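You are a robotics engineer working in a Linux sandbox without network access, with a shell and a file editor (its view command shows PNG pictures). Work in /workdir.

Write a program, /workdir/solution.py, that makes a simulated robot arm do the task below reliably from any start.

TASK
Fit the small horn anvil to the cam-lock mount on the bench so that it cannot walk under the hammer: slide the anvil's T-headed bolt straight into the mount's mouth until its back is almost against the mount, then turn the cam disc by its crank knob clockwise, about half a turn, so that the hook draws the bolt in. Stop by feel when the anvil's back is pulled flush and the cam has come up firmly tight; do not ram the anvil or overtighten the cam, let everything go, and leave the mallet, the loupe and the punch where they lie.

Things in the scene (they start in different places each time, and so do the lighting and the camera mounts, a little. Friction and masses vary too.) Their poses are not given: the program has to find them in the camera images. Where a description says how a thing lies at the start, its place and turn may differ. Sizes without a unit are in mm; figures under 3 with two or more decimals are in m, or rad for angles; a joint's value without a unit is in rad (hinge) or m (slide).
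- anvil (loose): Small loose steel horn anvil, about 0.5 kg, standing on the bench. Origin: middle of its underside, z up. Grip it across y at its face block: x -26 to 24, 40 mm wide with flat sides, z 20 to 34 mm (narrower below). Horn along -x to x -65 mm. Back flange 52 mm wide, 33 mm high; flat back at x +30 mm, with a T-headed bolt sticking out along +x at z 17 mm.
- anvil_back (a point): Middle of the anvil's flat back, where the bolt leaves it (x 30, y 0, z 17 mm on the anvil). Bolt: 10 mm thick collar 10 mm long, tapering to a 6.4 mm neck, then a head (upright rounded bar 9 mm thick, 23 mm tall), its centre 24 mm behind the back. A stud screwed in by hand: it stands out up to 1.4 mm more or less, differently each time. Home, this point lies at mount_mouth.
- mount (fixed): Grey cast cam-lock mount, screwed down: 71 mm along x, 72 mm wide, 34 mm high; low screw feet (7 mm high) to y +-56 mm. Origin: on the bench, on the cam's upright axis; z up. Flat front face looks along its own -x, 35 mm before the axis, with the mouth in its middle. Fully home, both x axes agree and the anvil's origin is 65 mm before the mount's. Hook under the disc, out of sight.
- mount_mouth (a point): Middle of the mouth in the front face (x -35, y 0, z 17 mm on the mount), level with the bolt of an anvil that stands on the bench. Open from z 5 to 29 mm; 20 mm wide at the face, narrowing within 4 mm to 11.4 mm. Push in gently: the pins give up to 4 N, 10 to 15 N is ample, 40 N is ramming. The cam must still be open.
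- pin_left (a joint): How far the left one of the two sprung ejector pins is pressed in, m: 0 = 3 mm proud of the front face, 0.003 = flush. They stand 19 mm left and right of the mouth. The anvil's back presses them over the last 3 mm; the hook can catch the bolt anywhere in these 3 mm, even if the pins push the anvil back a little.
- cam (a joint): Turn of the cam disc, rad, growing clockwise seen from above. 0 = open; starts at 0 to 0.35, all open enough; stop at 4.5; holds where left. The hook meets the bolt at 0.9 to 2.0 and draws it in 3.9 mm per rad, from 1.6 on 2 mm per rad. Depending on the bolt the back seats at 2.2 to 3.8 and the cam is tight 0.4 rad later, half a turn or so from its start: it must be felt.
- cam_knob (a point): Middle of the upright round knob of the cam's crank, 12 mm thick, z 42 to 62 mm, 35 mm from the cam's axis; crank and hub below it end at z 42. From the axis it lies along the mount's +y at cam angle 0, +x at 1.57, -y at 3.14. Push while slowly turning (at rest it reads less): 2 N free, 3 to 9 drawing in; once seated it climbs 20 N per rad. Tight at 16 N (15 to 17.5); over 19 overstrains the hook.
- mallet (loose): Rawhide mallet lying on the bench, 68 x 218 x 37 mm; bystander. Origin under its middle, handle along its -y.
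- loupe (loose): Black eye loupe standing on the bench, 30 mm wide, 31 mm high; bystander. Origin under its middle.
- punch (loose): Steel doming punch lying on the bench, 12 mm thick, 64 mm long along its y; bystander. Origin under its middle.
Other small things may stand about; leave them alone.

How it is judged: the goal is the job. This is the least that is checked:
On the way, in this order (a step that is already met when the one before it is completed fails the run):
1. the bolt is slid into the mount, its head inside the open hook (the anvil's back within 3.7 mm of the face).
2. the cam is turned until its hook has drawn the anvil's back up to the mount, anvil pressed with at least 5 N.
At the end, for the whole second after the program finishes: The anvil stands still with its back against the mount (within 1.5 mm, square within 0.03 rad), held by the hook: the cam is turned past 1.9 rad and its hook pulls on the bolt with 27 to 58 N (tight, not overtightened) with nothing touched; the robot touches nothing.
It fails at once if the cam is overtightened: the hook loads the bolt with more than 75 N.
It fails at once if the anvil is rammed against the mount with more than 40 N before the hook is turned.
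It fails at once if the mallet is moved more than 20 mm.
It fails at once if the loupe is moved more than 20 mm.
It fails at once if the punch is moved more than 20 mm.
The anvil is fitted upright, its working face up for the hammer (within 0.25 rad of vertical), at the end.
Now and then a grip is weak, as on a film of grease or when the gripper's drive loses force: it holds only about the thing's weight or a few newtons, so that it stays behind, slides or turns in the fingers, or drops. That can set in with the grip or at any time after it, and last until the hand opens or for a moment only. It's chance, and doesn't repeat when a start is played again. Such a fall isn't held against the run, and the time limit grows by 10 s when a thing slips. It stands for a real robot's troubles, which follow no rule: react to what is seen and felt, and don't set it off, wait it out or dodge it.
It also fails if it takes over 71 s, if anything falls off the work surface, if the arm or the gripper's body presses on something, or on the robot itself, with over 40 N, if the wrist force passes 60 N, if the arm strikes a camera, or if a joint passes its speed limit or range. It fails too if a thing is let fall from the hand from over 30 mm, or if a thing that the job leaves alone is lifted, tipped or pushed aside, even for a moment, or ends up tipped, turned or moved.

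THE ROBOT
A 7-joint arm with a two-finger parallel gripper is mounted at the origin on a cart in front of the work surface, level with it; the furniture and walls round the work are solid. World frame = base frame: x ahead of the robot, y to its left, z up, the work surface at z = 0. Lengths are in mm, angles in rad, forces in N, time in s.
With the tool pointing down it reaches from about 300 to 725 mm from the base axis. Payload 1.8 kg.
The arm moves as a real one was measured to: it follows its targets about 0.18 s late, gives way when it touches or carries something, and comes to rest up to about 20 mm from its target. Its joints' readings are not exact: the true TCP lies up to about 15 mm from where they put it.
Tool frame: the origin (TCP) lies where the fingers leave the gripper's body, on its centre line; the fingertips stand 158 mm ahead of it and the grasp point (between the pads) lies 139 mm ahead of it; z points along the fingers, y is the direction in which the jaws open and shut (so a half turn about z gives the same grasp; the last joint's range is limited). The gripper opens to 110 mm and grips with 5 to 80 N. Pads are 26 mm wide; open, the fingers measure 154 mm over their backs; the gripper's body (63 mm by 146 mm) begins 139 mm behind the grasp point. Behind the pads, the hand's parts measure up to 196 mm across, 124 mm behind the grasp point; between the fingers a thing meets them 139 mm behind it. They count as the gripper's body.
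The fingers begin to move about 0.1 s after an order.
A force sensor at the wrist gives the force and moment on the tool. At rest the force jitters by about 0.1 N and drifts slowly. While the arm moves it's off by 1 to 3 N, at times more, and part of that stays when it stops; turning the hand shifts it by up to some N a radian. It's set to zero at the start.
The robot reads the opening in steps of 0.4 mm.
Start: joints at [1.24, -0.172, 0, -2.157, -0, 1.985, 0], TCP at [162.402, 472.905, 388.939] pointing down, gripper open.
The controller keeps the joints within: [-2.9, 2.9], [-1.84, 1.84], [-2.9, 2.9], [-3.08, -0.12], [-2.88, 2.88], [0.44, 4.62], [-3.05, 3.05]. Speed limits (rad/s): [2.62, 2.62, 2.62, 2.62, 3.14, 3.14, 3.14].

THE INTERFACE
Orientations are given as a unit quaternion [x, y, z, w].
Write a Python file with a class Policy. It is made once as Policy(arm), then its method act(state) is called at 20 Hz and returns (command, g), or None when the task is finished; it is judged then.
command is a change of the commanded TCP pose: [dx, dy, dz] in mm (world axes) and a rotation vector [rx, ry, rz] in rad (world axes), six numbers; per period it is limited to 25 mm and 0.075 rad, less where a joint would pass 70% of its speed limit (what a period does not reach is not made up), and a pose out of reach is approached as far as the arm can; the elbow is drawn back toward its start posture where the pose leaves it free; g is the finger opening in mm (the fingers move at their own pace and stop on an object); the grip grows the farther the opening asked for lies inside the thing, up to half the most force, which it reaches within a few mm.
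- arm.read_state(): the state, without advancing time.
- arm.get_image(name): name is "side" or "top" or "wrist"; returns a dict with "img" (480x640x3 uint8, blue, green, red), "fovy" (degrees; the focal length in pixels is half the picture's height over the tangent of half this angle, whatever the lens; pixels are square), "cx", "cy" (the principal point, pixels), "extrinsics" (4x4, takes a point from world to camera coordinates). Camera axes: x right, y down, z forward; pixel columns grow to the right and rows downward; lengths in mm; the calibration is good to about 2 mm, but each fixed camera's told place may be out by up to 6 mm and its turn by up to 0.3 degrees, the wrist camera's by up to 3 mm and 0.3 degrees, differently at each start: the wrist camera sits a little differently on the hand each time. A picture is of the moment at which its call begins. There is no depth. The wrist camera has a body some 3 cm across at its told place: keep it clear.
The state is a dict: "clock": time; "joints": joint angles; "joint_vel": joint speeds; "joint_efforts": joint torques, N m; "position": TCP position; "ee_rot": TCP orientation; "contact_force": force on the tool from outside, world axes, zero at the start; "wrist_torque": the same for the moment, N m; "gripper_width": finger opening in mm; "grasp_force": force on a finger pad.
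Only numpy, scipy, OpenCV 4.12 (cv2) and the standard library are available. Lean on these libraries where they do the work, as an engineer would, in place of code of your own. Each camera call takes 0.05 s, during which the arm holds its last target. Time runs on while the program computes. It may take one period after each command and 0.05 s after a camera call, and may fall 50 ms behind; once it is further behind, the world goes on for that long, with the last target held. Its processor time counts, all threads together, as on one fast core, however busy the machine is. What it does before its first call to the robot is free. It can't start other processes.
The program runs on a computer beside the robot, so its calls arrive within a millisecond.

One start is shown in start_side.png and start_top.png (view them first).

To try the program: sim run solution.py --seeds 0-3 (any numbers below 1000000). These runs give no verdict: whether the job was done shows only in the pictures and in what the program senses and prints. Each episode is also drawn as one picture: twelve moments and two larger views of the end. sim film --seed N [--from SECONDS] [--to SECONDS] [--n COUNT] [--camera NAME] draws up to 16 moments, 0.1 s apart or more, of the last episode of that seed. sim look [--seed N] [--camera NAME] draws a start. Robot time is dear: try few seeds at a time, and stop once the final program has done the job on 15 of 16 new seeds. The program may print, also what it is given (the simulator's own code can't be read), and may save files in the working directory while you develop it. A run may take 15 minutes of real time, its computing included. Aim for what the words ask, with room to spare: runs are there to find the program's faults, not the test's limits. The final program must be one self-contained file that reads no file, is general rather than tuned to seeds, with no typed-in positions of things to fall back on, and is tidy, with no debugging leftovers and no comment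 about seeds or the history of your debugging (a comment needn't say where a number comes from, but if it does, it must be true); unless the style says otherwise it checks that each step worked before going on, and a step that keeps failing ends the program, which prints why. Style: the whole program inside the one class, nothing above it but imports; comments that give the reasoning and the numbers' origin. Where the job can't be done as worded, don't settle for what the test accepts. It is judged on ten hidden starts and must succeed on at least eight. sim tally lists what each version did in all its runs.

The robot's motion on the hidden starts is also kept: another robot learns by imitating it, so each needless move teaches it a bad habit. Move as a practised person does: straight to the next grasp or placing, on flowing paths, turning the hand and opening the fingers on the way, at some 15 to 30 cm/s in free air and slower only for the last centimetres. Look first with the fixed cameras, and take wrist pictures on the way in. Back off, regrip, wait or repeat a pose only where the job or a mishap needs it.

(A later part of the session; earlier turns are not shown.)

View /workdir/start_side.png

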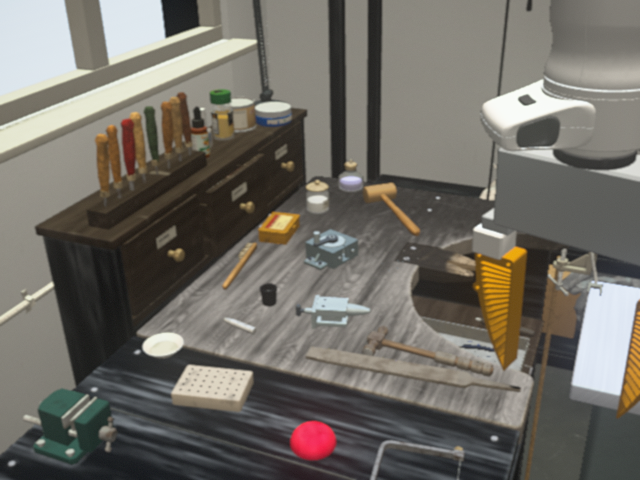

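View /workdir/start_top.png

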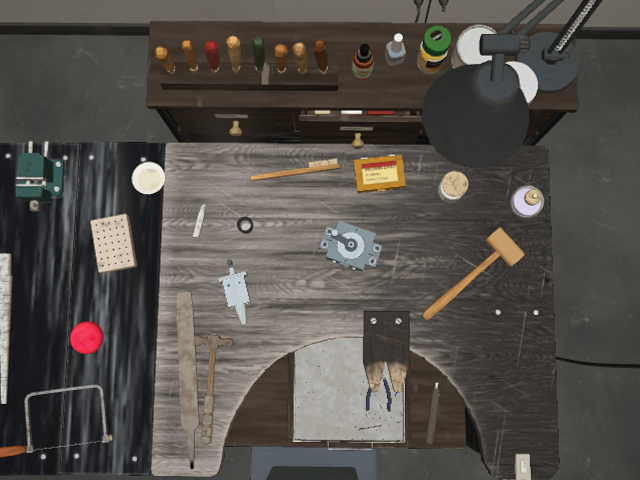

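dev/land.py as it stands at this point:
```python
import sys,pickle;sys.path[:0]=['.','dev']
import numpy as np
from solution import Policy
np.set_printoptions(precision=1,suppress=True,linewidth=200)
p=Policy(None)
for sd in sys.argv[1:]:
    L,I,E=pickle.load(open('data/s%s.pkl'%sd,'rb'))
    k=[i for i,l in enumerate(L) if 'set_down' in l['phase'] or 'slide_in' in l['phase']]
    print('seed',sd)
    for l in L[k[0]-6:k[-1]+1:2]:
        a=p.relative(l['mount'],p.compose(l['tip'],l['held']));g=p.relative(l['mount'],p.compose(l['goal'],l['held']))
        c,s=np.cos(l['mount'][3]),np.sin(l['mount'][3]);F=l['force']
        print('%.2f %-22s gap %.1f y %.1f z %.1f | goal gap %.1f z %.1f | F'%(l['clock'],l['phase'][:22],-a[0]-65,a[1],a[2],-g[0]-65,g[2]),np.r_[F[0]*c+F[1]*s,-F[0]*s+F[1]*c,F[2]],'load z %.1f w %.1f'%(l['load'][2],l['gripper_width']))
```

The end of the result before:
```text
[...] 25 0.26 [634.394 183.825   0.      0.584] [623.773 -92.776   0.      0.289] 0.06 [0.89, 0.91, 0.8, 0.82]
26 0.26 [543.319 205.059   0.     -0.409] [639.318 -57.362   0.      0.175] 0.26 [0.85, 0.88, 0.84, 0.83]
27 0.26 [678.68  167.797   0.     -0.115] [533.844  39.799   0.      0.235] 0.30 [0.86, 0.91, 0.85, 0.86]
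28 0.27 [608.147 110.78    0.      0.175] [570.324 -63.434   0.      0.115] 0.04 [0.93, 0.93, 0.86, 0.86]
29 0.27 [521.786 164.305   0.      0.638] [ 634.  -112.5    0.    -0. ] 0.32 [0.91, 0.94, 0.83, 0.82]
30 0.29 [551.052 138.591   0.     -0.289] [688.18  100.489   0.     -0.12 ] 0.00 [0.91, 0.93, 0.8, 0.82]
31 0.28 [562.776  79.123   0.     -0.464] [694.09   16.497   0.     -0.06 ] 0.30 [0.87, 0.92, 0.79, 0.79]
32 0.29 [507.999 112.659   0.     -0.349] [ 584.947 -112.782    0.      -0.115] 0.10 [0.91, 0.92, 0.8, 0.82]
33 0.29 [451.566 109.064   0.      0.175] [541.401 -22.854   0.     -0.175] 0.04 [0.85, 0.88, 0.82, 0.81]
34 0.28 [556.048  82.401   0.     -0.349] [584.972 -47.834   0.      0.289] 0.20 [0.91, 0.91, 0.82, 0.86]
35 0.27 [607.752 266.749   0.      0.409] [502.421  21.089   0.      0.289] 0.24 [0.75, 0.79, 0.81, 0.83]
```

```bash
cd /workdir && python3 - <<'P'
import pickle,numpy as np
np.set_printoptions(precision=2,suppress=True,linewidth=200)
L,I,E=pickle.load(open('data/s27.pkl','rb'))
for l in L[40:215:2]:
    print('%.2f %-26s w %.1f g %.1f'%(l['clock'],l['phase'][:26],l['gripper_width'],l['grasp_force']),l['tip'],l['force'],l['wrist_torque'],l['held'])
P
cat dev/zcal.py; python3 dev/show.py 27 >/dev/null
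```

View /workdir/m2.png

```text
2.37 pick/travel                w 63.9 g 0.0 [548.99 212.32 120.83   0.11] [ 1.96 -0.56  0.06] [-0.04  0.1   0.  ] [0. 0. 0. 0.]
2.52 pick/travel                w 63.9 g 0.0 [584.36 187.69 111.49   0.02] [ 1.32 -0.54 -0.54] [-0.06  0.07  0.  ] [0. 0. 0. 0.]
2.62 pick/travel                w 63.9 g 0.0 [605.68 171.68 105.6   -0.02] [ 1.27 -1.81 -0.35] [-0.1   0.08 -0.01] [0. 0. 0. 0.]
2.72 pick/travel                w 63.9 g 0.0 [626.36 157.15 101.42  -0.05] [-0.22 -0.37  0.03] [-0.    0.06 -0.03] [0. 0. 0. 0.]
2.87 pick/travel                w 63.9 g 0.0 [653.04 134.99  92.64  -0.08] [ 0.44 -0.08  2.13] [-0.28 -0.17 -0.01] [0. 0. 0. 0.]
2.97 pick/travel                w 63.9 g 0.0 [660.02 128.76  77.95  -0.08] [ 1.5  -1.54  1.18] [-0.24 -0.13 -0.01] [0. 0. 0. 0.]
3.07 pick/travel                w 63.9 g 0.0 [660.82 129.05  58.59  -0.08] [ 0.49 -0.14 -1.05] [-0.09  0.03 -0.01] [0. 0. 0. 0.]
3.17 pick/travel                w 63.9 g 0.0 [658.99 129.81  39.47  -0.08] [-1.28  0.75 -1.31] [-0.01  0.12 -0.01] [0. 0. 0. 0.]
3.27 pick/travel                w 63.9 g 0.0 [658.32 129.2   26.94  -0.08] [-0.97  0.27 -1.73] [-0.04  0.13 -0.  ] [0. 0. 0. 0.]
3.37 pick/settle/wait           w 63.9 g 0.0 [660.01 129.01  20.95  -0.09] [-0.36  0.45 -0.65] [-0.07  0.04 -0.03] [0. 0. 0. 0.]
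3.47 pick/wait                  w 63.9 g 0.0 [659.38 129.78  18.33  -0.09] [-0.22  0.2  -0.12] [-0.06  0.05 -0.01] [0. 0. 0. 0.]
3.57 pick/wait                  w 63.9 g 0.0 [658.96 130.38  17.79  -0.09] [-0.69  0.34  0.26] [-0.05  0.06 -0.02] [0. 0. 0. 0.]
3.67 pick/wait                  w 40.1 g 0.5 [658.83 131.99  17.7   -0.09] [-0.53  1.55 -0.  ] [ 0.2   0.05 -0.01] [0. 0. 0. 0.]
3.82 carry/travel               w 37.8 g 40.0 [658.95 132.13  17.65  -0.09] [-3.61  2.1   4.87] [0.61 1.21 0.06] [ -0.94   0.   -14.64   0.  ]
3.92 carry/travel               w 36.3 g 40.0 [659.29 132.21  18.52  -0.08] [-1.3   1.08 -4.98] [ 0.27  0.24 -0.01] [ -0.94   0.   -14.64   0.  ]
4.02 carry/travel               w 36.3 g 40.0 [659.9  132.04  23.7   -0.07] [-0.25  0.4  -6.11] [-0.02  0.13 -0.03] [ -0.94   0.   -14.64   0.  ]
4.12 carry/travel               w 33.3 g 17.3 [660.06 131.73  36.62  -0.07] [-0.52 -1.86 -2.54] [-1.1   0.11 -0.03] [ -0.94   0.   -14.64   0.  ]
4.22 let_go_and_look/open_hand/ w 30.2 g 0.0 [658.58 131.    55.26  -0.06] [ 0.43 -1.    0.22] [-0.25 -0.08 -0.01] [ -0.94   0.   -14.64   0.  ]
4.32 let_go_and_look/open_hand/ w 39.3 g 0.0 [652.48 136.95  68.    -0.04] [-1.21  1.12  4.38] [ 0.03  0.09 -0.01] [ -0.94   0.   -14.64   0.  ]
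4.42 let_go_and_look/travel     w 60.5 g 0.0 [644.22 139.85  64.02  -0.04] [-0.89  1.4  -0.41] [ 0.01  0.27 -0.  ] [ -0.94   0.   -14.64   0.  ]
4.52 let_go_and_look/travel     w 63.5 g 0.0 [641.49 139.79  59.34  -0.05] [-0.23  0.84 -0.79] [-0.    0.11 -0.01] [ -0.94   0.   -14.64   0.  ]
4.62 let_go_and_look/travel     w 63.9 g 0.0 [644.   138.73  61.24  -0.05] [ 0.6   0.23 -0.64] [-0.06  0.02 -0.02] [ -0.94   0.   -14.64   0.  ]
4.72 let_go_and_look/travel     w 63.9 g 0.0 [645.19 137.54  67.24  -0.04] [ 0.5 -0.8 -0.8] [-0.1   0.02 -0.02] [ -0.94   0.   -14.64   0.  ]
4.82 let_go_and_look/wait       w 63.9 g 0.0 [644.09 138.25  75.1   -0.05] [-0.6   0.18  0.67] [-0.08  0.14 -0.02] [ -0.94   0.   -14.64   0.  ]
4.92 let_go_and_look/wait       w 63.9 g 0.0 [645.8  140.08  81.46  -0.05] [0.43 0.23 2.1 ] [ 0.    0.   -0.02] [ -0.94   0.   -14.64   0.  ]
5.07 pick/travel                w 63.9 g 0.0 [645.68 139.46  82.74  -0.05] [-0.43 -0.31  0.38] [-0.08  0.09 -0.01] [ -0.94   0.   -14.64   0.  ]
5.22 pick/travel                w 63.9 g 0.0 [645.42 138.71  82.3   -0.04] [ 0.03 -0.08  0.1 ] [-0.08  0.09 -0.02] [ -0.94   0.   -14.64   0.  ]
5.37 pick/travel                w 63.9 g 0.0 [647.69 137.63  79.61  -0.05] [-0.12  0.42  0.86] [-0.01  0.15 -0.03] [ -0.94   0.   -14.64   0.  ]
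5.47 pick/travel                w 63.9 g 0.0 [653.77 133.    71.58  -0.05] [ 0.14 -0.15  0.94] [-0.01  0.07 -0.02] [ -0.94   0.   -14.64   0.  ]
5.57 pick/travel                w 63.9 g 0.0 [659.5  127.79  55.56  -0.07] [ 0.37 -1.95  0.28] [-0.2  -0.09 -0.01] [ -0.94   0.   -14.64   0.  ]
5.67 pick/travel                w 63.9 g 0.0 [659.19 126.98  37.25  -0.08] [ 1.49 -0.9  -0.57] [-0.15  0.04 -0.02] [ -0.94   0.   -14.64   0.  ]
5.77 pick/travel                w 63.9 g 0.0 [657.22 129.42  24.55  -0.07] [-0.44 -0.03 -1.7 ] [-0.    0.13 -0.01] [ -0.94   0.   -14.64   0.  ]
5.87 pick/settle/wait           w 63.9 g 0.0 [658.14 130.48  19.14  -0.07] [-0.02  0.2  -0.61] [ 0.    0.04 -0.02] [ -0.94   0.   -14.64   0.  ]
5.97 pick/wait                  w 63.9 g 0.0 [658.42 129.15  17.24  -0.07] [ 0.09 -0.38 -0.17] [-0.1   0.1  -0.03] [ -0.94   0.   -14.64   0.  ]
6.07 pick/wait                  w 54.8 g 0.0 [658.29 129.01  16.91  -0.08] [ 0.06 -0.46  0.02] [-0.07  0.01 -0.02] [ -0.94   0.   -14.64   0.  ]
6.22 carry/travel               w 36.3 g 40.0 [658.21 130.65  17.01  -0.07] [-0.05  0.98  0.43] [0.33 0.07 0.01] [ -0.28   0.   -13.94  -0.  ]
6.32 carry/travel               w 36.3 g 40.0 [658.38 130.7   17.15  -0.07] [-0.81  0.72 -1.23] [0.22 0.39 0.01] [ -0.28   0.   -13.94  -0.  ]
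6.42 carry/travel               w 36.3 g 40.0 [658.64 130.48  18.31  -0.07] [-0.08 -0.01 -7.75] [-0.06  0.03 -0.02] [ -0.28   0.   -13.94  -0.  ]
6.52 carry/travel               w 36.3 g 40.0 [658.48 129.63  24.44  -0.07] [-0.17 -0.62 -9.1 ] [-0.16  0.03 -0.  ] [ -0.28   0.   -13.94  -0.  ]
6.62 carry/travel               w 36.3 g 40.0 [657.43 130.18  38.34  -0.06] [ 0.06 -0.38 -7.54] [-0.26 -0.12 -0.01] [ -0.28   0.   -13.94  -0.  ]
6.72 carry/travel               w 36.3 g 40.0 [653.29 134.11  53.8   -0.05] [ 0.55 -1.11 -5.1 ] [-0.26  0.06  0.  ] [ -0.28   0.   -13.94  -0.  ]
6.82 carry/travel               w 36.3 g 40.0 [642.57 141.39  62.87  -0.03] [ 2.44 -0.22 -5.01] [-0.06 -0.47 -0.02] [ -0.28   0.   -13.94  -0.  ]
6.92 carry/travel               w 36.3 g 40.0 [622.27 148.8   63.24  -0.01] [ 0.21 -0.63 -5.71] [-0.17 -0.   -0.01] [ -0.28   0.   -13.94  -0.  ]
7.02 carry/travel               w 36.3 g 40.0 [600.66 157.66  60.16   0.  ] [-1.48 -0.02 -7.88] [-0.06  0.02 -0.01] [ -0.28   0.   -13.94  -0.  ]
7.12 carry/travel               w 36.3 g 40.0 [579.13 166.4   58.98   0.02] [-1.02  0.39 -5.57] [ 0.17  0.06 -0.01] [ -0.28   0.   -13.94  -0.  ]
7.22 carry/travel               w 36.3 g 40.0 [558.63 170.89  59.78   0.05] [-0.51 -0.02 -5.78] [ 0.03 -0.01  0.  ] [ -0.28   0.   -13.94  -0.  ]
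7.32 carry/travel               w 36.3 g 40.0 [537.71 173.18  60.15   0.06] [ 0.47  0.68 -5.55] [ 0.04 -0.11 -0.01] [ -0.28   0.   -13.94  -0.  ]
7.42 carry/travel               w 36.3 g 40.0 [514.56 172.71  59.62   0.08] [-0.71 -0.13 -6.17] [ 0.11  0.12 -0.02] [ -0.28   0.   -13.94  -0.  ]
7.52 carry/travel               w 36.3 g 40.0 [493.15 168.23  59.06   0.1 ] [-0.91  1.99 -5.74] [ 0.25  0.14 -0.02] [ -0.28   0.   -13.94  -0.  ]
7.62 carry/travel               w 36.3 g 40.0 [474.03 158.65  58.53   0.11] [ 0.07  1.69 -7.37] [ 0.18  0.06 -0.  ] [ -0.28   0.   -13.94  -0.  ]
7.72 carry/travel               w 36.3 g 40.0 [456.45 144.19  57.75   0.13] [-1.7   0.94 -7.18] [ 0.08  0.23 -0.02] [ -0.28   0.   -13.94  -0.  ]
7.82 carry/travel               w 36.3 g 40.0 [443.26 126.62  56.88   0.15] [-0.59 -0.44 -6.35] [ 0.09  0.16 -0.02] [ -0.28   0.   -13.94  -0.  ]
7.92 carry/travel               w 36.3 g 40.0 [433.43 106.36  56.25   0.17] [-0.03  0.03 -6.45] [-0.03  0.12 -0.  ] [ -0.28   0.   -13.94  -0.  ]
8.02 carry/travel               w 36.3 g 40.0 [425.73  85.09  55.89   0.19] [-0.25  0.51 -5.98] [-0.07  0.16 -0.01] [ -0.28   0.   -13.94  -0.  ]
8.17 carry/travel               w 36.3 g 40.0 [418.7   53.15  55.48   0.21] [ 1.18 -1.44 -5.51] [-0.28  0.08 -0.  ] [  0.06   0.07 -13.28  -0.  ]
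8.27 carry/travel               w 36.3 g 40.0 [415.84  33.16  55.67   0.22] [ 0.13  1.09 -7.04] [ 0.12  0.19 -0.02] [  0.06   0.07 -13.28  -0.  ]
8.42 carry/travel               w 36.3 g 40.0 [416.36  -1.19  56.87   0.26] [ 0.78 -2.27 -5.83] [-0.36 -0.22  0.  ] [  0.01   0.18 -13.22   0.  ]
8.52 carry/travel               w 36.3 g 40.0 [414.94 -18.85  54.55   0.26] [-0.72 -3.82 -4.6 ] [-0.7  0.3 -0. ] [  0.01   0.18 -13.22   0.  ]
8.62 carry/travel               w 36.3 g 40.0 [417.56 -25.07  45.67   0.26] [ 1.65 -1.68 -4.64] [-0.43 -0.03  0.  ] [  0.01   0.18 -13.22   0.  ]
8.72 carry/travel               w 36.3 g 40.0 [418.26 -24.6   31.03   0.26] [ 0.47 -0.32 -7.03] [ 0.03 -0.22 -0.01] [  0.01   0.18 -13.22   0.  ]
8.82 carry/set_down             w 36.3 g 40.0 [413.46 -25.29  19.43   0.27] [-0.98 -0.04 -8.49] [-0.08  0.41 -0.01] [  0.01   0.18 -13.22   0.  ]
8.92 carry/set_down             w 36.3 g 40.0 [415.22 -25.27  15.27   0.27] [ 0.1  -0.16 -8.04] [-0.09  0.03 -0.02] [  0.01   0.18 -13.22   0.  ]
9.02 carry/set_down             w 36.3 g 40.0 [416.93 -24.59  15.09   0.27] [ 0.3  -0.04 -6.67] [-0.08  0.01 -0.  ] [  0.01   0.18 -13.22   0.  ]
9.12 carry/set_down             w 36.3 g 40.0 [416.21 -24.5   14.67   0.27] [-0.32  0.28 -6.18] [-0.03  0.08  0.01] [  0.01   0.18 -13.22   0.  ]
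9.22 carry/set_down             w 36.3 g 40.0 [415.56 -24.89  14.     0.27] [-0.1  -0.05 -6.08] [-0.07  0.07 -0.02] [  0.01   0.18 -13.22   0.  ]
9.32 carry/set_down             w 36.3 g 40.0 [415.55 -24.91  12.7    0.27] [-0.13 -0.24 -6.16] [-0.06  0.05  0.  ] [  0.01   0.18 -13.22   0.  ]
9.42 carry/set_down             w 36.3 g 40.0 [415.61 -24.7   10.93   0.27] [ 0.16 -0.19 -5.99] [-0.07  0.    0.  ] [  0.01   0.18 -13.22   0.  ]
9.52 carry/set_down             w 36.3 g 40.0 [415.17 -24.71   9.27   0.27] [-0.09 -0.41 -5.86] [-0.08  0.08 -0.02] [  0.01   0.18 -13.22   0.  ]
9.62 carry/set_down             w 36.3 g 40.0 [415.01 -24.79   8.3    0.27] [-0.8  -0.58 -5.05] [-0.07  0.3   0.02] [  0.01   0.18 -13.22   0.  ]
9.72 carry/set_down             w 36.3 g 40.0 [414.85 -24.88   7.78   0.27] [-0.96 -0.15 -3.83] [-0.04  0.33  0.01] [  0.01   0.18 -13.22   0.  ]
9.82 carry/set_down             w 36.3 g 40.0 [414.59 -24.86   7.     0.27] [-1.46 -0.63 -4.09] [-0.17  0.39  0.02] [  0.01   0.18 -13.22   0.  ]
9.92 let_go_and_look/set_down   w 36.3 g 40.0 [414.21 -24.9    5.73   0.27] [-1.35 -0.91 -4.2 ] [-0.17  0.46 -0.  ] [  0.01   0.18 -13.22   0.  ]
10.02 let_go_and_look/set_down   w 36.3 g 40.0 [414.18 -25.01   4.27   0.27] [-1.25 -0.29 -4.48] [-0.13  0.46  0.01] [  0.01   0.18 -13.22   0.  ]
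10.12 let_go_and_look/open_hand/ w 36.3 g 40.0 [414.39 -24.95   2.82   0.27] [-1.06 -0.51 -4.7 ] [-0.2   0.4   0.01] [  0.01   0.18 -13.22   0.  ]
10.22 let_go_and_look/open_hand/ w 45.7 g 0.0 [413.8  -24.86   0.8    0.27] [-0.2  -0.12 -0.54] [-0.06  0.13 -0.02] [  0.01   0.18 -13.22   0.  ]
10.32 let_go_and_look/travel     w 61.6 g 0.0 [414.15 -24.71   0.14   0.27] [ 0.49 -0.28  0.04] [-0.03 -0.01 -0.01] [  0.01   0.18 -13.22   0.  ]
10.42 let_go_and_look/travel     w 63.9 g 0.0 [414.38 -24.58   0.41   0.27] [-0.5   0.09 -0.77] [-0.04  0.12 -0.01] [  0.01   0.18 -13.22   0.  ]
10.52 let_go_and_look/travel     w 63.9 g 0.0 [416.1  -24.59   4.34   0.27] [ 0.31 -0.62 -1.72] [-0.06  0.03 -0.  ] [  0.01   0.18 -13.22   0.  ]
10.62 let_go_and_look/travel     w 63.9 g 0.0 [415.5  -23.98  14.81   0.27] [-0.01 -0.1  -1.8 ] [-0.08  0.12  0.01] [  0.01   0.18 -13.22   0.  ]
10.72 let_go_and_look/travel     w 63.9 g 0.0 [415.38 -23.13  32.28   0.27] [ 0.14 -0.3   0.05] [-0.03  0.12 -0.02] [  0.01   0.18 -13.22   0.  ]
10.82 let_go_and_look/travel     w 63.9 g 0.0 [416.98 -23.32  51.06   0.27] [ 0.64 -0.11  1.43] [-0.06  0.02 -0.01] [  0.01   0.18 -13.22   0.  ]
10.92 let_go_and_look/travel     w 63.9 g 0.0 [416.73 -23.27  64.66   0.27] [ 0.26 -0.17  1.62] [-0.07  0.09 -0.02] [  0.01   0.18 -13.22   0.  ]
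11.02 let_go_and_look/travel     w 63.9 g 0.0 [416.82 -23.16  73.45   0.27] [0.21 0.06 0.29] [-0.06  0.06 -0.  ] [  0.01   0.18 -13.22   0.  ]
11.12 let_go_and_look/wait       w 63.9 g 0.0 [416.64 -23.19  79.04   0.27] [-0.1   0.31  0.93] [-0.05  0.07 -0.01] [  0.01   0.18 -13.22   0.  ]
11.27 let_go_and_look/travel     w 63.9 g 0.0 [416.84 -23.37  81.74   0.27] [0.12 0.04 0.13] [-0.04  0.06  0.01] [  0.01   0.18 -13.22   0.  ]
11.44 let_go_and_look/travel     w 63.9 g 0.0 [417.01 -23.51  82.05   0.27] [-0.15 -0.15 -0.68] [-0.05  0.09 -0.  ] [  0.01   0.18 -13.22   0.  ]
11.54 let_go_and_look/travel     w 90.0 g 0.0 [415.58 -23.37  86.15   0.27] [-0.87 -0.74 -2.74] [-0.07  0.12  0.  ] [  0.01   0.18 -13.22   0.  ]
11.64 let_go_and_look/travel     w 107.7 g 0.0 [415.58 -23.14 101.12   0.27] [-0.75 -1.02 -0.25] [-0.07  0.13 -0.01] [  0.01   0.18 -13.22   0.  ]
import sys,pickle;sys.path[:0]=['.','dev']
import numpy as np
from solution import Policy
np.set_printoptions(precision=2,suppress=True,linewidth=220)
class A:
    def read_state(s): return s.st
    def get_image(s,n): return s.im
a=A();p=Policy(a);p.sense=lambda s:None
for s in sys.argv[1:]:
    L,I,E=pickle.load(open('data/s%s.pkl'%s,'rb'));o=[];h=[]
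    for k in range(min(len(I),12)):
        m=[e for e in E if e[1]==k and e[2]=='mount' and e[5]>.6];n=[e for e in E if e[1]==k and e[2]!='mount' and e[5]>.6]
        if not n: continue
        _,a.st,a.im=I[k];v=p.look();held=a.st['grasp_force']>20;an=p.fit_edges('held' if held else 'anvil',v,n[-1][4])
        if held: h.append(p.relative(v['hand'],an[0])[2])
        if m:
            p.mount=p.fit_edges('mount',v,m[-1][4])[0]
            if an[0][2]-p.mount[2]<10: o.append('%s dz %.1f gap %.1f sh %.2f'%('H' if held else 'F',an[0][2]-p.mount[2],p.gap_seen(v,an[0]),an[1]))
    print(s,np.array(h),' | '.join(o))
```

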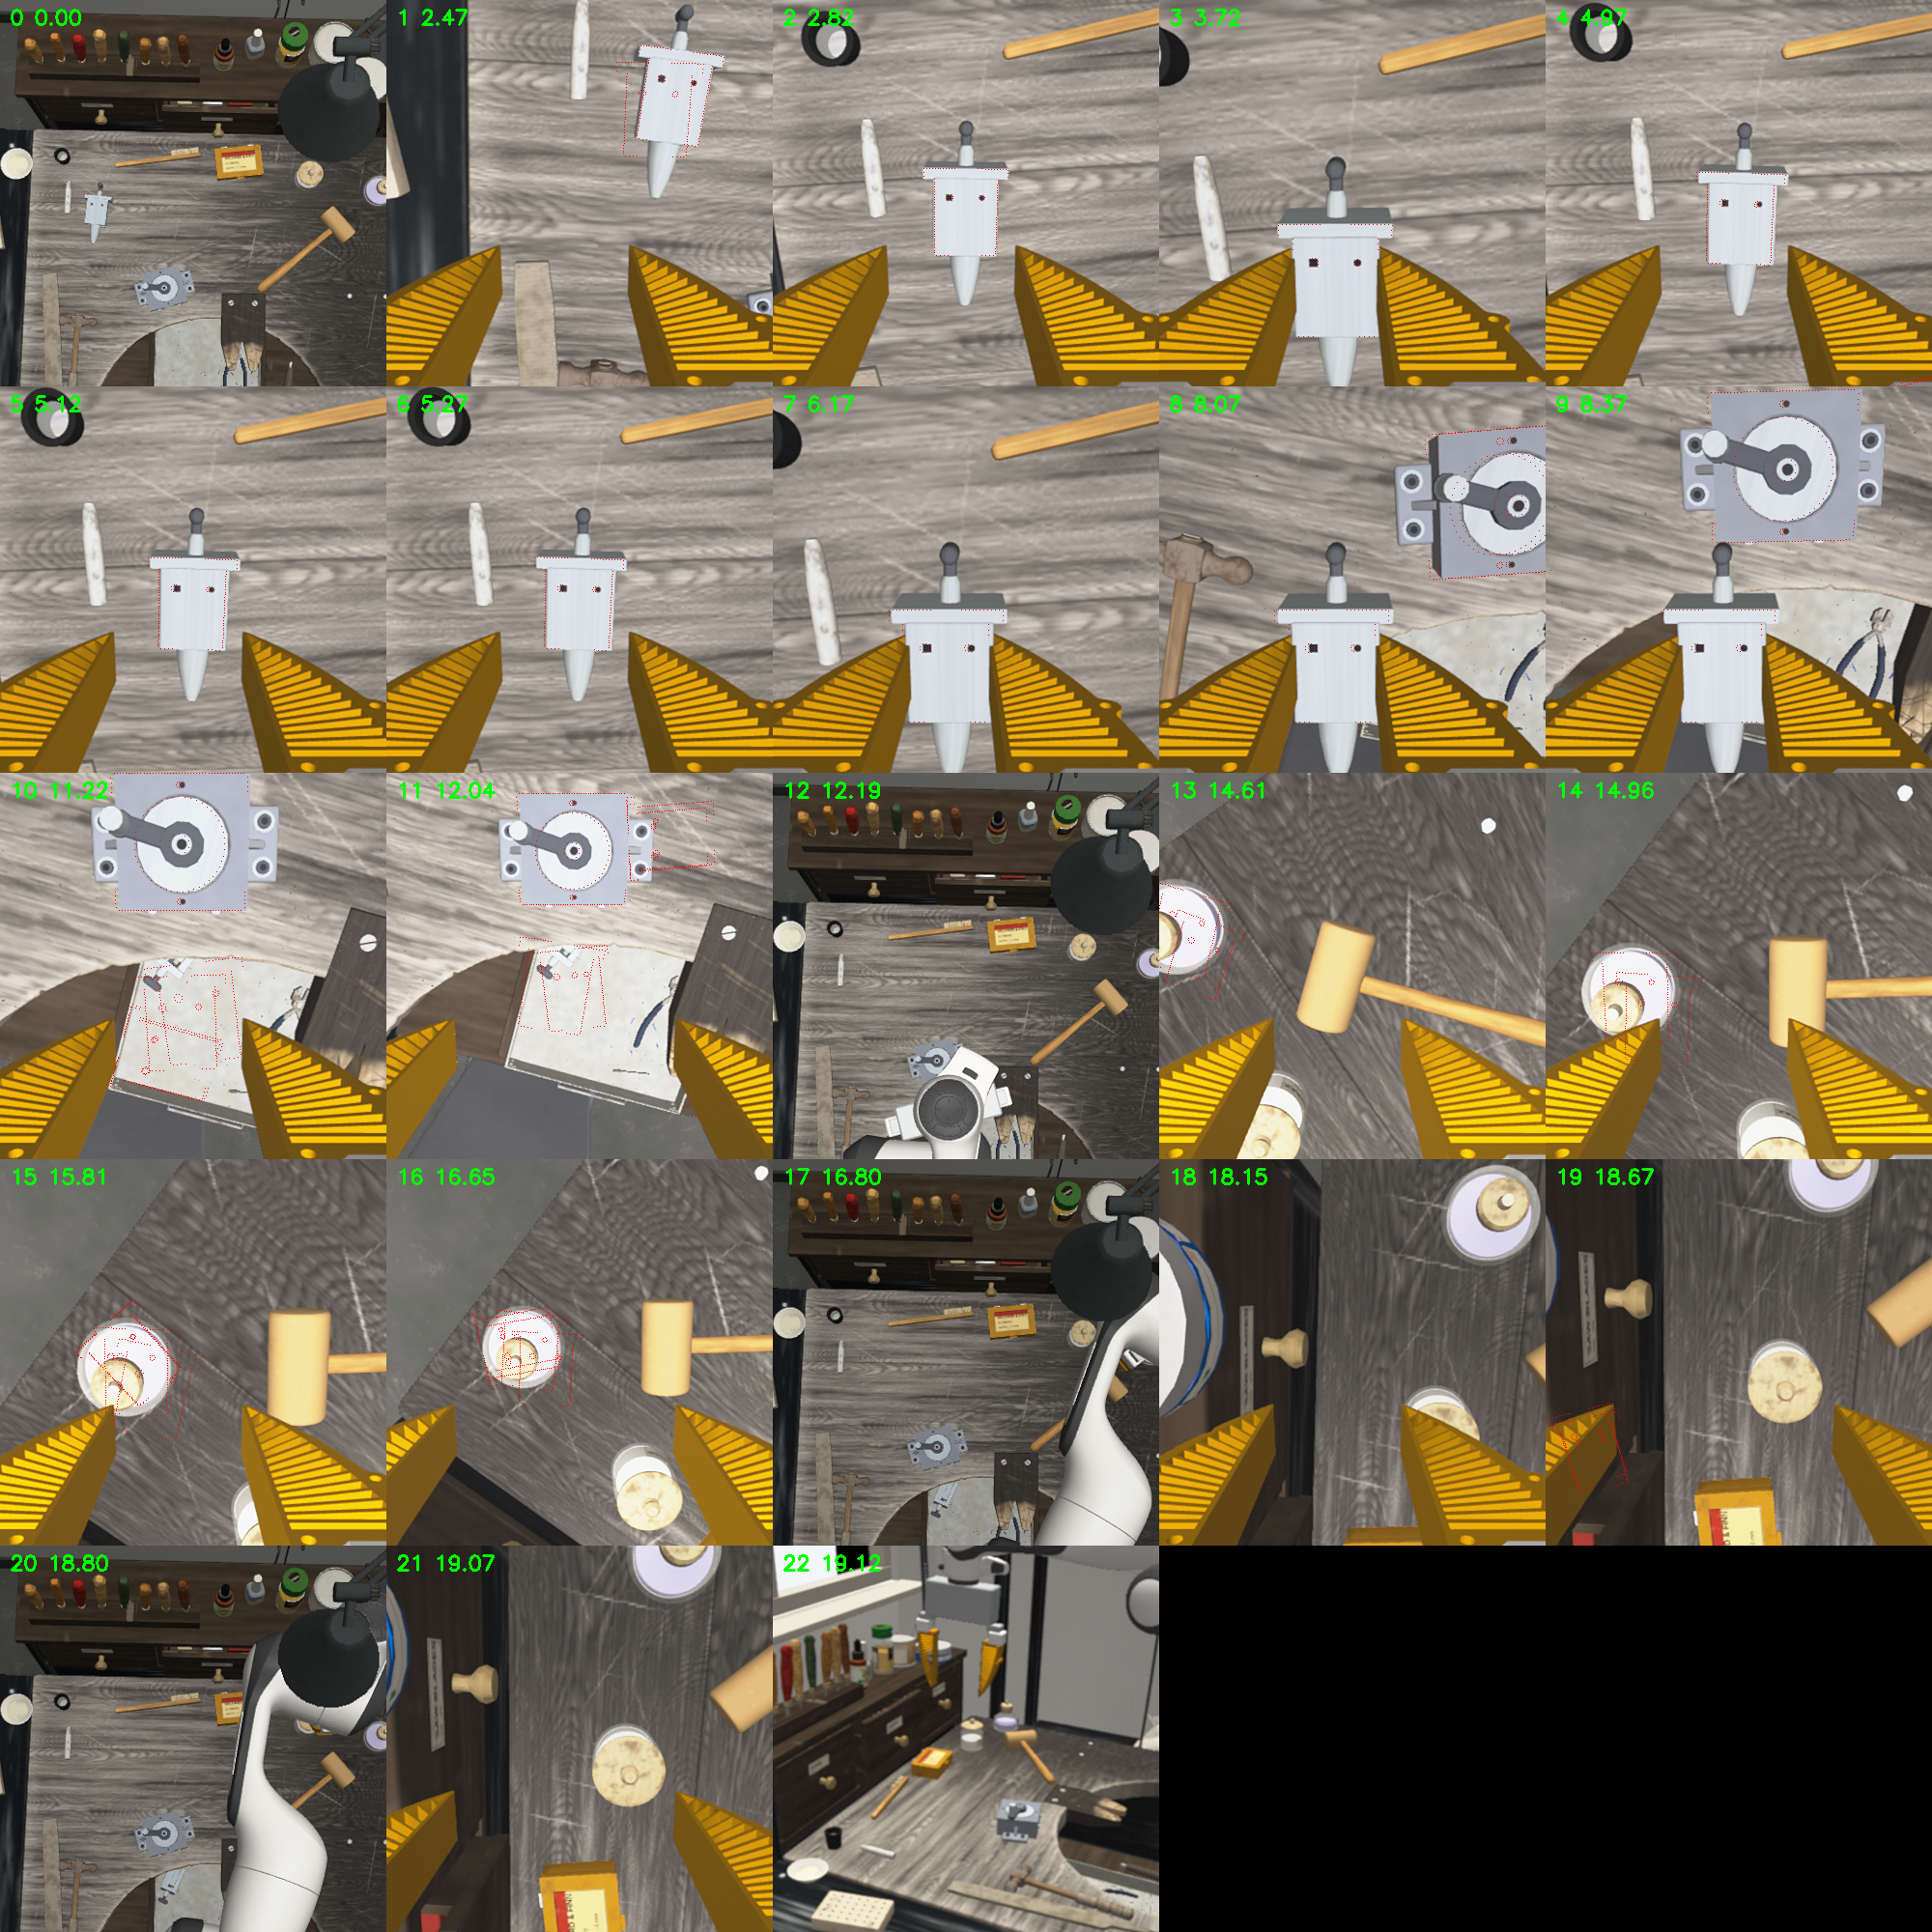

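```bash
cd /workdir && python3 dev/land.py 0 17 | cut -c1-130; python3 dev/zcal.py 0 1 5 6 16 17 31
```

```text
seed 0
6.12 carry/travel           gap 32.8 y -5.2 z 35.5 | goal gap 37.2 z 12.5 | F [-1.7  2.  -3.9] load z 5.5 w 37.8
6.22 carry/travel           gap 33.8 y 0.2 z 26.7 | goal gap 37.1 z 4.6 | F [-0.8  0.2 -4.1] load z 5.4 w 37.8
6.33 carry/travel           gap 34.3 y 0.8 z 12.8 | goal gap 37.1 z 0.6 | F [-0.2 -0.4 -5.5] load z 5.4 w 37.8
6.42 carry/set_down         gap 37.7 y -0.5 z 1.8 | goal gap 37.0 z -0.7 | F [-1.6 -0.5 -7.8] load z 5.5 w 37.8
6.53 carry/set_down         gap 36.0 y 0.2 z -2.5 | goal gap 37.0 z -2.1 | F [-0.3 -0.3 -6.7] load z 5.5 w 37.8
6.62 carry/set_down         gap 35.1 y 0.6 z -3.1 | goal gap 37.0 z -3.5 | F [-0.4  0.2 -5.7] load z 5.5 w 37.8
6.72 carry/set_down         gap 35.4 y 0.5 z -3.4 | goal gap 37.0 z -4.9 | F [ 0.3  0.3 -4.6] load z 5.5 w 37.8
6.88 slide_in               gap 35.1 y -1.0 z -3.7 | goal gap 35.8 z -3.7 | F [-0.8 -0.1 -2.2] load z 2.5 w 37.8
6.97 slide_in               gap 35.1 y -1.0 z -3.7 | goal gap 32.9 z -3.7 | F [-1.2 -0.2 -0.8] load z 2.9 w 37.8
7.08 slide_in               gap 35.0 y -1.0 z -3.7 | goal gap 28.9 z -3.7 | F [-2.9 -0.9  1.2] load z 3.6 w 37.8
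7.17 slide_in               gap 34.9 y -1.0 z -3.7 | goal gap 24.5 z -3.7 | F [-5.5 -0.3  1.6] load z 4.3 w 37.8
7.28 slide_in               gap 31.6 y -0.5 z -3.5 | goal gap 20.0 z -3.7 | F [-1.4  0.1 -5.5] load z 4.0 w 37.8
7.38 slide_in               gap 24.3 y -0.2 z -3.5 | goal gap 15.7 z -3.7 | F [ 0.3  0.5 -5.4] load z 3.3 w 37.8
7.47 slide_in               gap 19.4 y -0.1 z -3.6 | goal gap 12.1 z -3.7 | F [-0.9  0.4 -4. ] load z 3.5 w 37.8
7.58 slide_in               gap 17.3 y 0.2 z -3.4 | goal gap 9.3 z -3.7 | F [-0.2  1.2 -5.8] load z 3.5 w 37.8
7.67 slide_in               gap 12.6 y 0.3 z -3.5 | goal gap 7.1 z -3.7 | F [-2.2  0.3 -3.1] load z 3.0 w 37.8
7.78 slide_in               gap 8.4 y 0.2 z -3.6 | goal gap 5.4 z -3.7 | F [-3.2  0.1  0.2] load z 3.6 w 37.8
7.88 slide_in               gap 7.7 y 0.2 z -3.5 | goal gap 4.0 z -3.7 | F [-2.8  0.2 -1.6] load z 3.9 w 37.8
7.97 slide_in               gap 6.1 y 0.3 z -3.5 | goal gap 2.5 z -3.7 | F [-1.5 -0.1 -4.9] load z 3.6 w 37.8
8.07 slide_in               gap 3.0 y 0.3 z -3.5 | goal gap 1.1 z -3.7 | F [-5.   0.1  2.8] load z 3.7 w 37.8
8.18 slide_in               gap 3.0 y 0.3 z -3.5 | goal gap -0.3 z -3.7 | F [-4.  -0.2 -0.3] load z 4.0 w 37.8
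8.28 slide_in               gap 2.9 y 0.3 z -3.4 | goal gap -1.7 z -3.7 | F [-5.4 -0.2 -0.6] load z 4.5 w 37.8
8.38 slide_in               gap 2.3 y 0.3 z -3.4 | goal gap -3.1 z -3.7 | F [-5.6 -0.7 -1.5] load z 4.8 w 37.8
8.47 slide_in               gap 0.8 y 0.2 z -3.4 | goal gap 0.8 z -3.7 | F [-6.4 -0.5 -1.1] load z 4.9 w 37.8
8.62 slide_in/open_hand/wai gap 1.9 y 1.0 z -5.1 | goal gap 2.1 z -5.2 | F [-3.1  0.1 -0.6] load z 4.9 w 37.8
8.72 slide_in/open_hand/wai gap 1.7 y 1.1 z -4.9 | goal gap 2.1 z -5.2 | F [0.3 0.2 0.1] load z 4.9 w 45.7
seed 17
4.70 carry/travel           gap 37.9 y 2.7 z 36.9 | goal gap 37.7 z 10.2 | F [ 0.9 -4.2 -4.2] load z 5.4 w 37.8
4.80 carry/travel           gap 34.8 y -3.2 z 26.1 | goal gap 37.4 z 3.2 | F [ 0.2 -2.1 -4.7] load z 5.3 w 37.8
4.90 carry/travel           gap 35.5 y -0.2 z 11.1 | goal gap 37.2 z 0.1 | F [ 1.5  2.  -6.1] load z 5.4 w 37.8
5.00 carry/set_down         gap 39.7 y 0.6 z 1.6 | goal gap 37.0 z -0.7 | F [-1.8  1.6 -7.1] load z 5.4 w 37.8
5.10 carry/set_down         gap 36.8 y -0.6 z -1.0 | goal gap 37.0 z -2.1 | F [ 0.2  0.4 -5.4] load z 5.4 w 37.8
5.20 carry/set_down         gap 35.8 y -1.9 z -1.3 | goal gap 37.0 z -3.5 | F [-0.9 -0.1 -5. ] load z 5.4 w 37.8
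5.30 carry/set_down         gap 36.6 y -1.2 z -2.7 | goal gap 37.0 z -4.9 | F [-0.5  0.4 -5.8] load z 5.4 w 37.8
5.45 slide_in               gap 37.0 y -0.9 z -3.3 | goal gap 35.7 z -3.4 | F [-3.5  1.2  1.1] load z 2.8 w 37.8
5.55 slide_in               gap 37.0 y -0.9 z -3.3 | goal gap 32.8 z -3.4 | F [-3.7  0.8  1. ] load z 3.5 w 37.8
5.65 slide_in               gap 36.7 y -0.9 z -3.2 | goal gap 28.7 z -3.4 | F [-4.1  0.3 -1.3] load z 4.0 w 37.8
5.75 slide_in               gap 33.8 y -1.0 z -3.1 | goal gap 24.4 z -3.4 | F [-2.   0.7 -4.6] load z 3.6 w 37.8
5.85 slide_in               gap 27.0 y -0.7 z -3.1 | goal gap 19.9 z -3.4 | F [-2.6  0.5 -1.7] load z 3.3 w 37.8
5.95 slide_in               gap 22.9 y -0.6 z -3.0 | goal gap 15.6 z -3.4 | F [-2.6  0.4 -0.3] load z 3.6 w 37.8
6.05 slide_in               gap 19.5 y -0.7 z -2.9 | goal gap 12.0 z -3.4 | F [-1.   1.1 -4.5] load z 3.2 w 37.8
6.15 slide_in               gap 14.4 y -0.7 z -2.9 | goal gap 9.2 z -3.4 | F [-1.3  0.1 -3.8] load z 3.1 w 37.8
6.25 slide_in               gap 11.3 y -0.7 z -2.9 | goal gap 7.1 z -3.4 | F [-1.4  0.  -2.7] load z 3.2 w 37.8
6.35 slide_in               gap 9.0 y -0.8 z -2.9 | goal gap 5.4 z -3.4 | F [-1.   0.5 -4.3] load z 2.9 w 37.8
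6.45 slide_in               gap 6.7 y -0.9 z -2.9 | goal gap 3.9 z -3.4 | F [-2.4  0.1 -2. ] load z 2.9 w 37.8
6.55 slide_in               gap 5.2 y -0.9 z -2.9 | goal gap 2.5 z -3.4 | F [-3.6  0.3 -0.1] load z 3.0 w 37.8
6.65 slide_in               gap 4.1 y -1.0 z -2.9 | goal gap 1.1 z -3.4 | F [-2.6  0.3 -2.6] load z 2.9 w 37.8
6.75 slide_in               gap 3.3 y -1.0 z -2.8 | goal gap -0.3 z -3.4 | F [-3.5  0.6 -2.6] load z 3.1 w 37.8
6.85 slide_in               gap 3.1 y -1.0 z -2.8 | goal gap -1.7 z -3.4 | F [-5.5  0.  -0.8] load z 3.3 w 37.8
6.95 slide_in               gap 2.1 y -1.0 z -2.8 | goal gap -3.1 z -3.4 | F [-5.5  0.2 -1.3] load z 3.5 w 37.8
7.10 slide_in/open_hand/wai gap 1.4 y -0.3 z -4.2 | goal gap 2.3 z -4.7 | F [-5.3 -0.1  1.9] load z 3.5 w 37.8
7.20 slide_in/open_hand/wai gap 1.5 y -0.3 z -4.2 | goal gap 2.3 z -4.7 | F [-2.6  1.2 -0.3] load z 3.5 w 37.8
0 [-10.41  -9.92  -9.69 -10.25 -11.53] H dz -1.5 gap 33.9 sh 1.00 | H dz -2.9 gap 0.0 sh 0.95 | F dz -2.5 gap 0.1 sh 1.00 | F dz -3.6 gap 0.0 sh 1.00
1 [ -9.92  -9.8   -9.74  -9.98  -9.5   -9.64 -10.4 ] H dz -0.2 gap 31.6 sh 1.00 | H dz -0.3 gap 11.0 sh 0.88 | H dz -1.1 gap 0.0 sh 1.00 | F dz -0.6 gap 0.1 sh 0.94
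5 [-13.17 -12.73 -13.11 -12.72 -13.1 ] H dz 0.6 gap 35.1 sh 1.00 | H dz -0.1 gap 0.7 sh 1.00 | F dz 0.7 gap 0.7 sh 0.92 | F dz 0.4 gap -0.3 sh 0.94
6 [-13.83 -13.54 -13.68 -13.01 -13.79] H dz 0.6 gap 35.1 sh 1.00 | H dz -0.2 gap 1.0 sh 1.00 | F dz 1.3 gap 0.8 sh 0.89 | F dz 0.2 gap -0.3 sh 0.88
16 [-10.44 -10.28 -10.05  -9.81  -9.87] H dz 1.0 gap 35.8 sh 0.94 | H dz 0.9 gap 1.1 sh 1.00 | F dz 1.2 gap 1.0 sh 0.89 | F dz 0.8 gap -0.2 sh 0.88
17 [ -9.11  -8.89  -9.01  -9.36 -10.06] H dz -1.2 gap 35.9 sh 0.56 | H dz -1.7 gap 0.4 sh 0.88 | F dz -0.1 gap 0.1 sh 0.89 | F dz 1.5 gap 0.1 sh 0.89
31 [-11.91 -11.98 -11.83 -11.56 -11.73] H dz -0.3 gap 35.4 sh 0.88 | H dz -0.4 gap 0.7 sh 1.00 | F dz 0.6 gap 0.7 sh 0.89 | F dz 1.0 gap -0.2 sh 1.00
```

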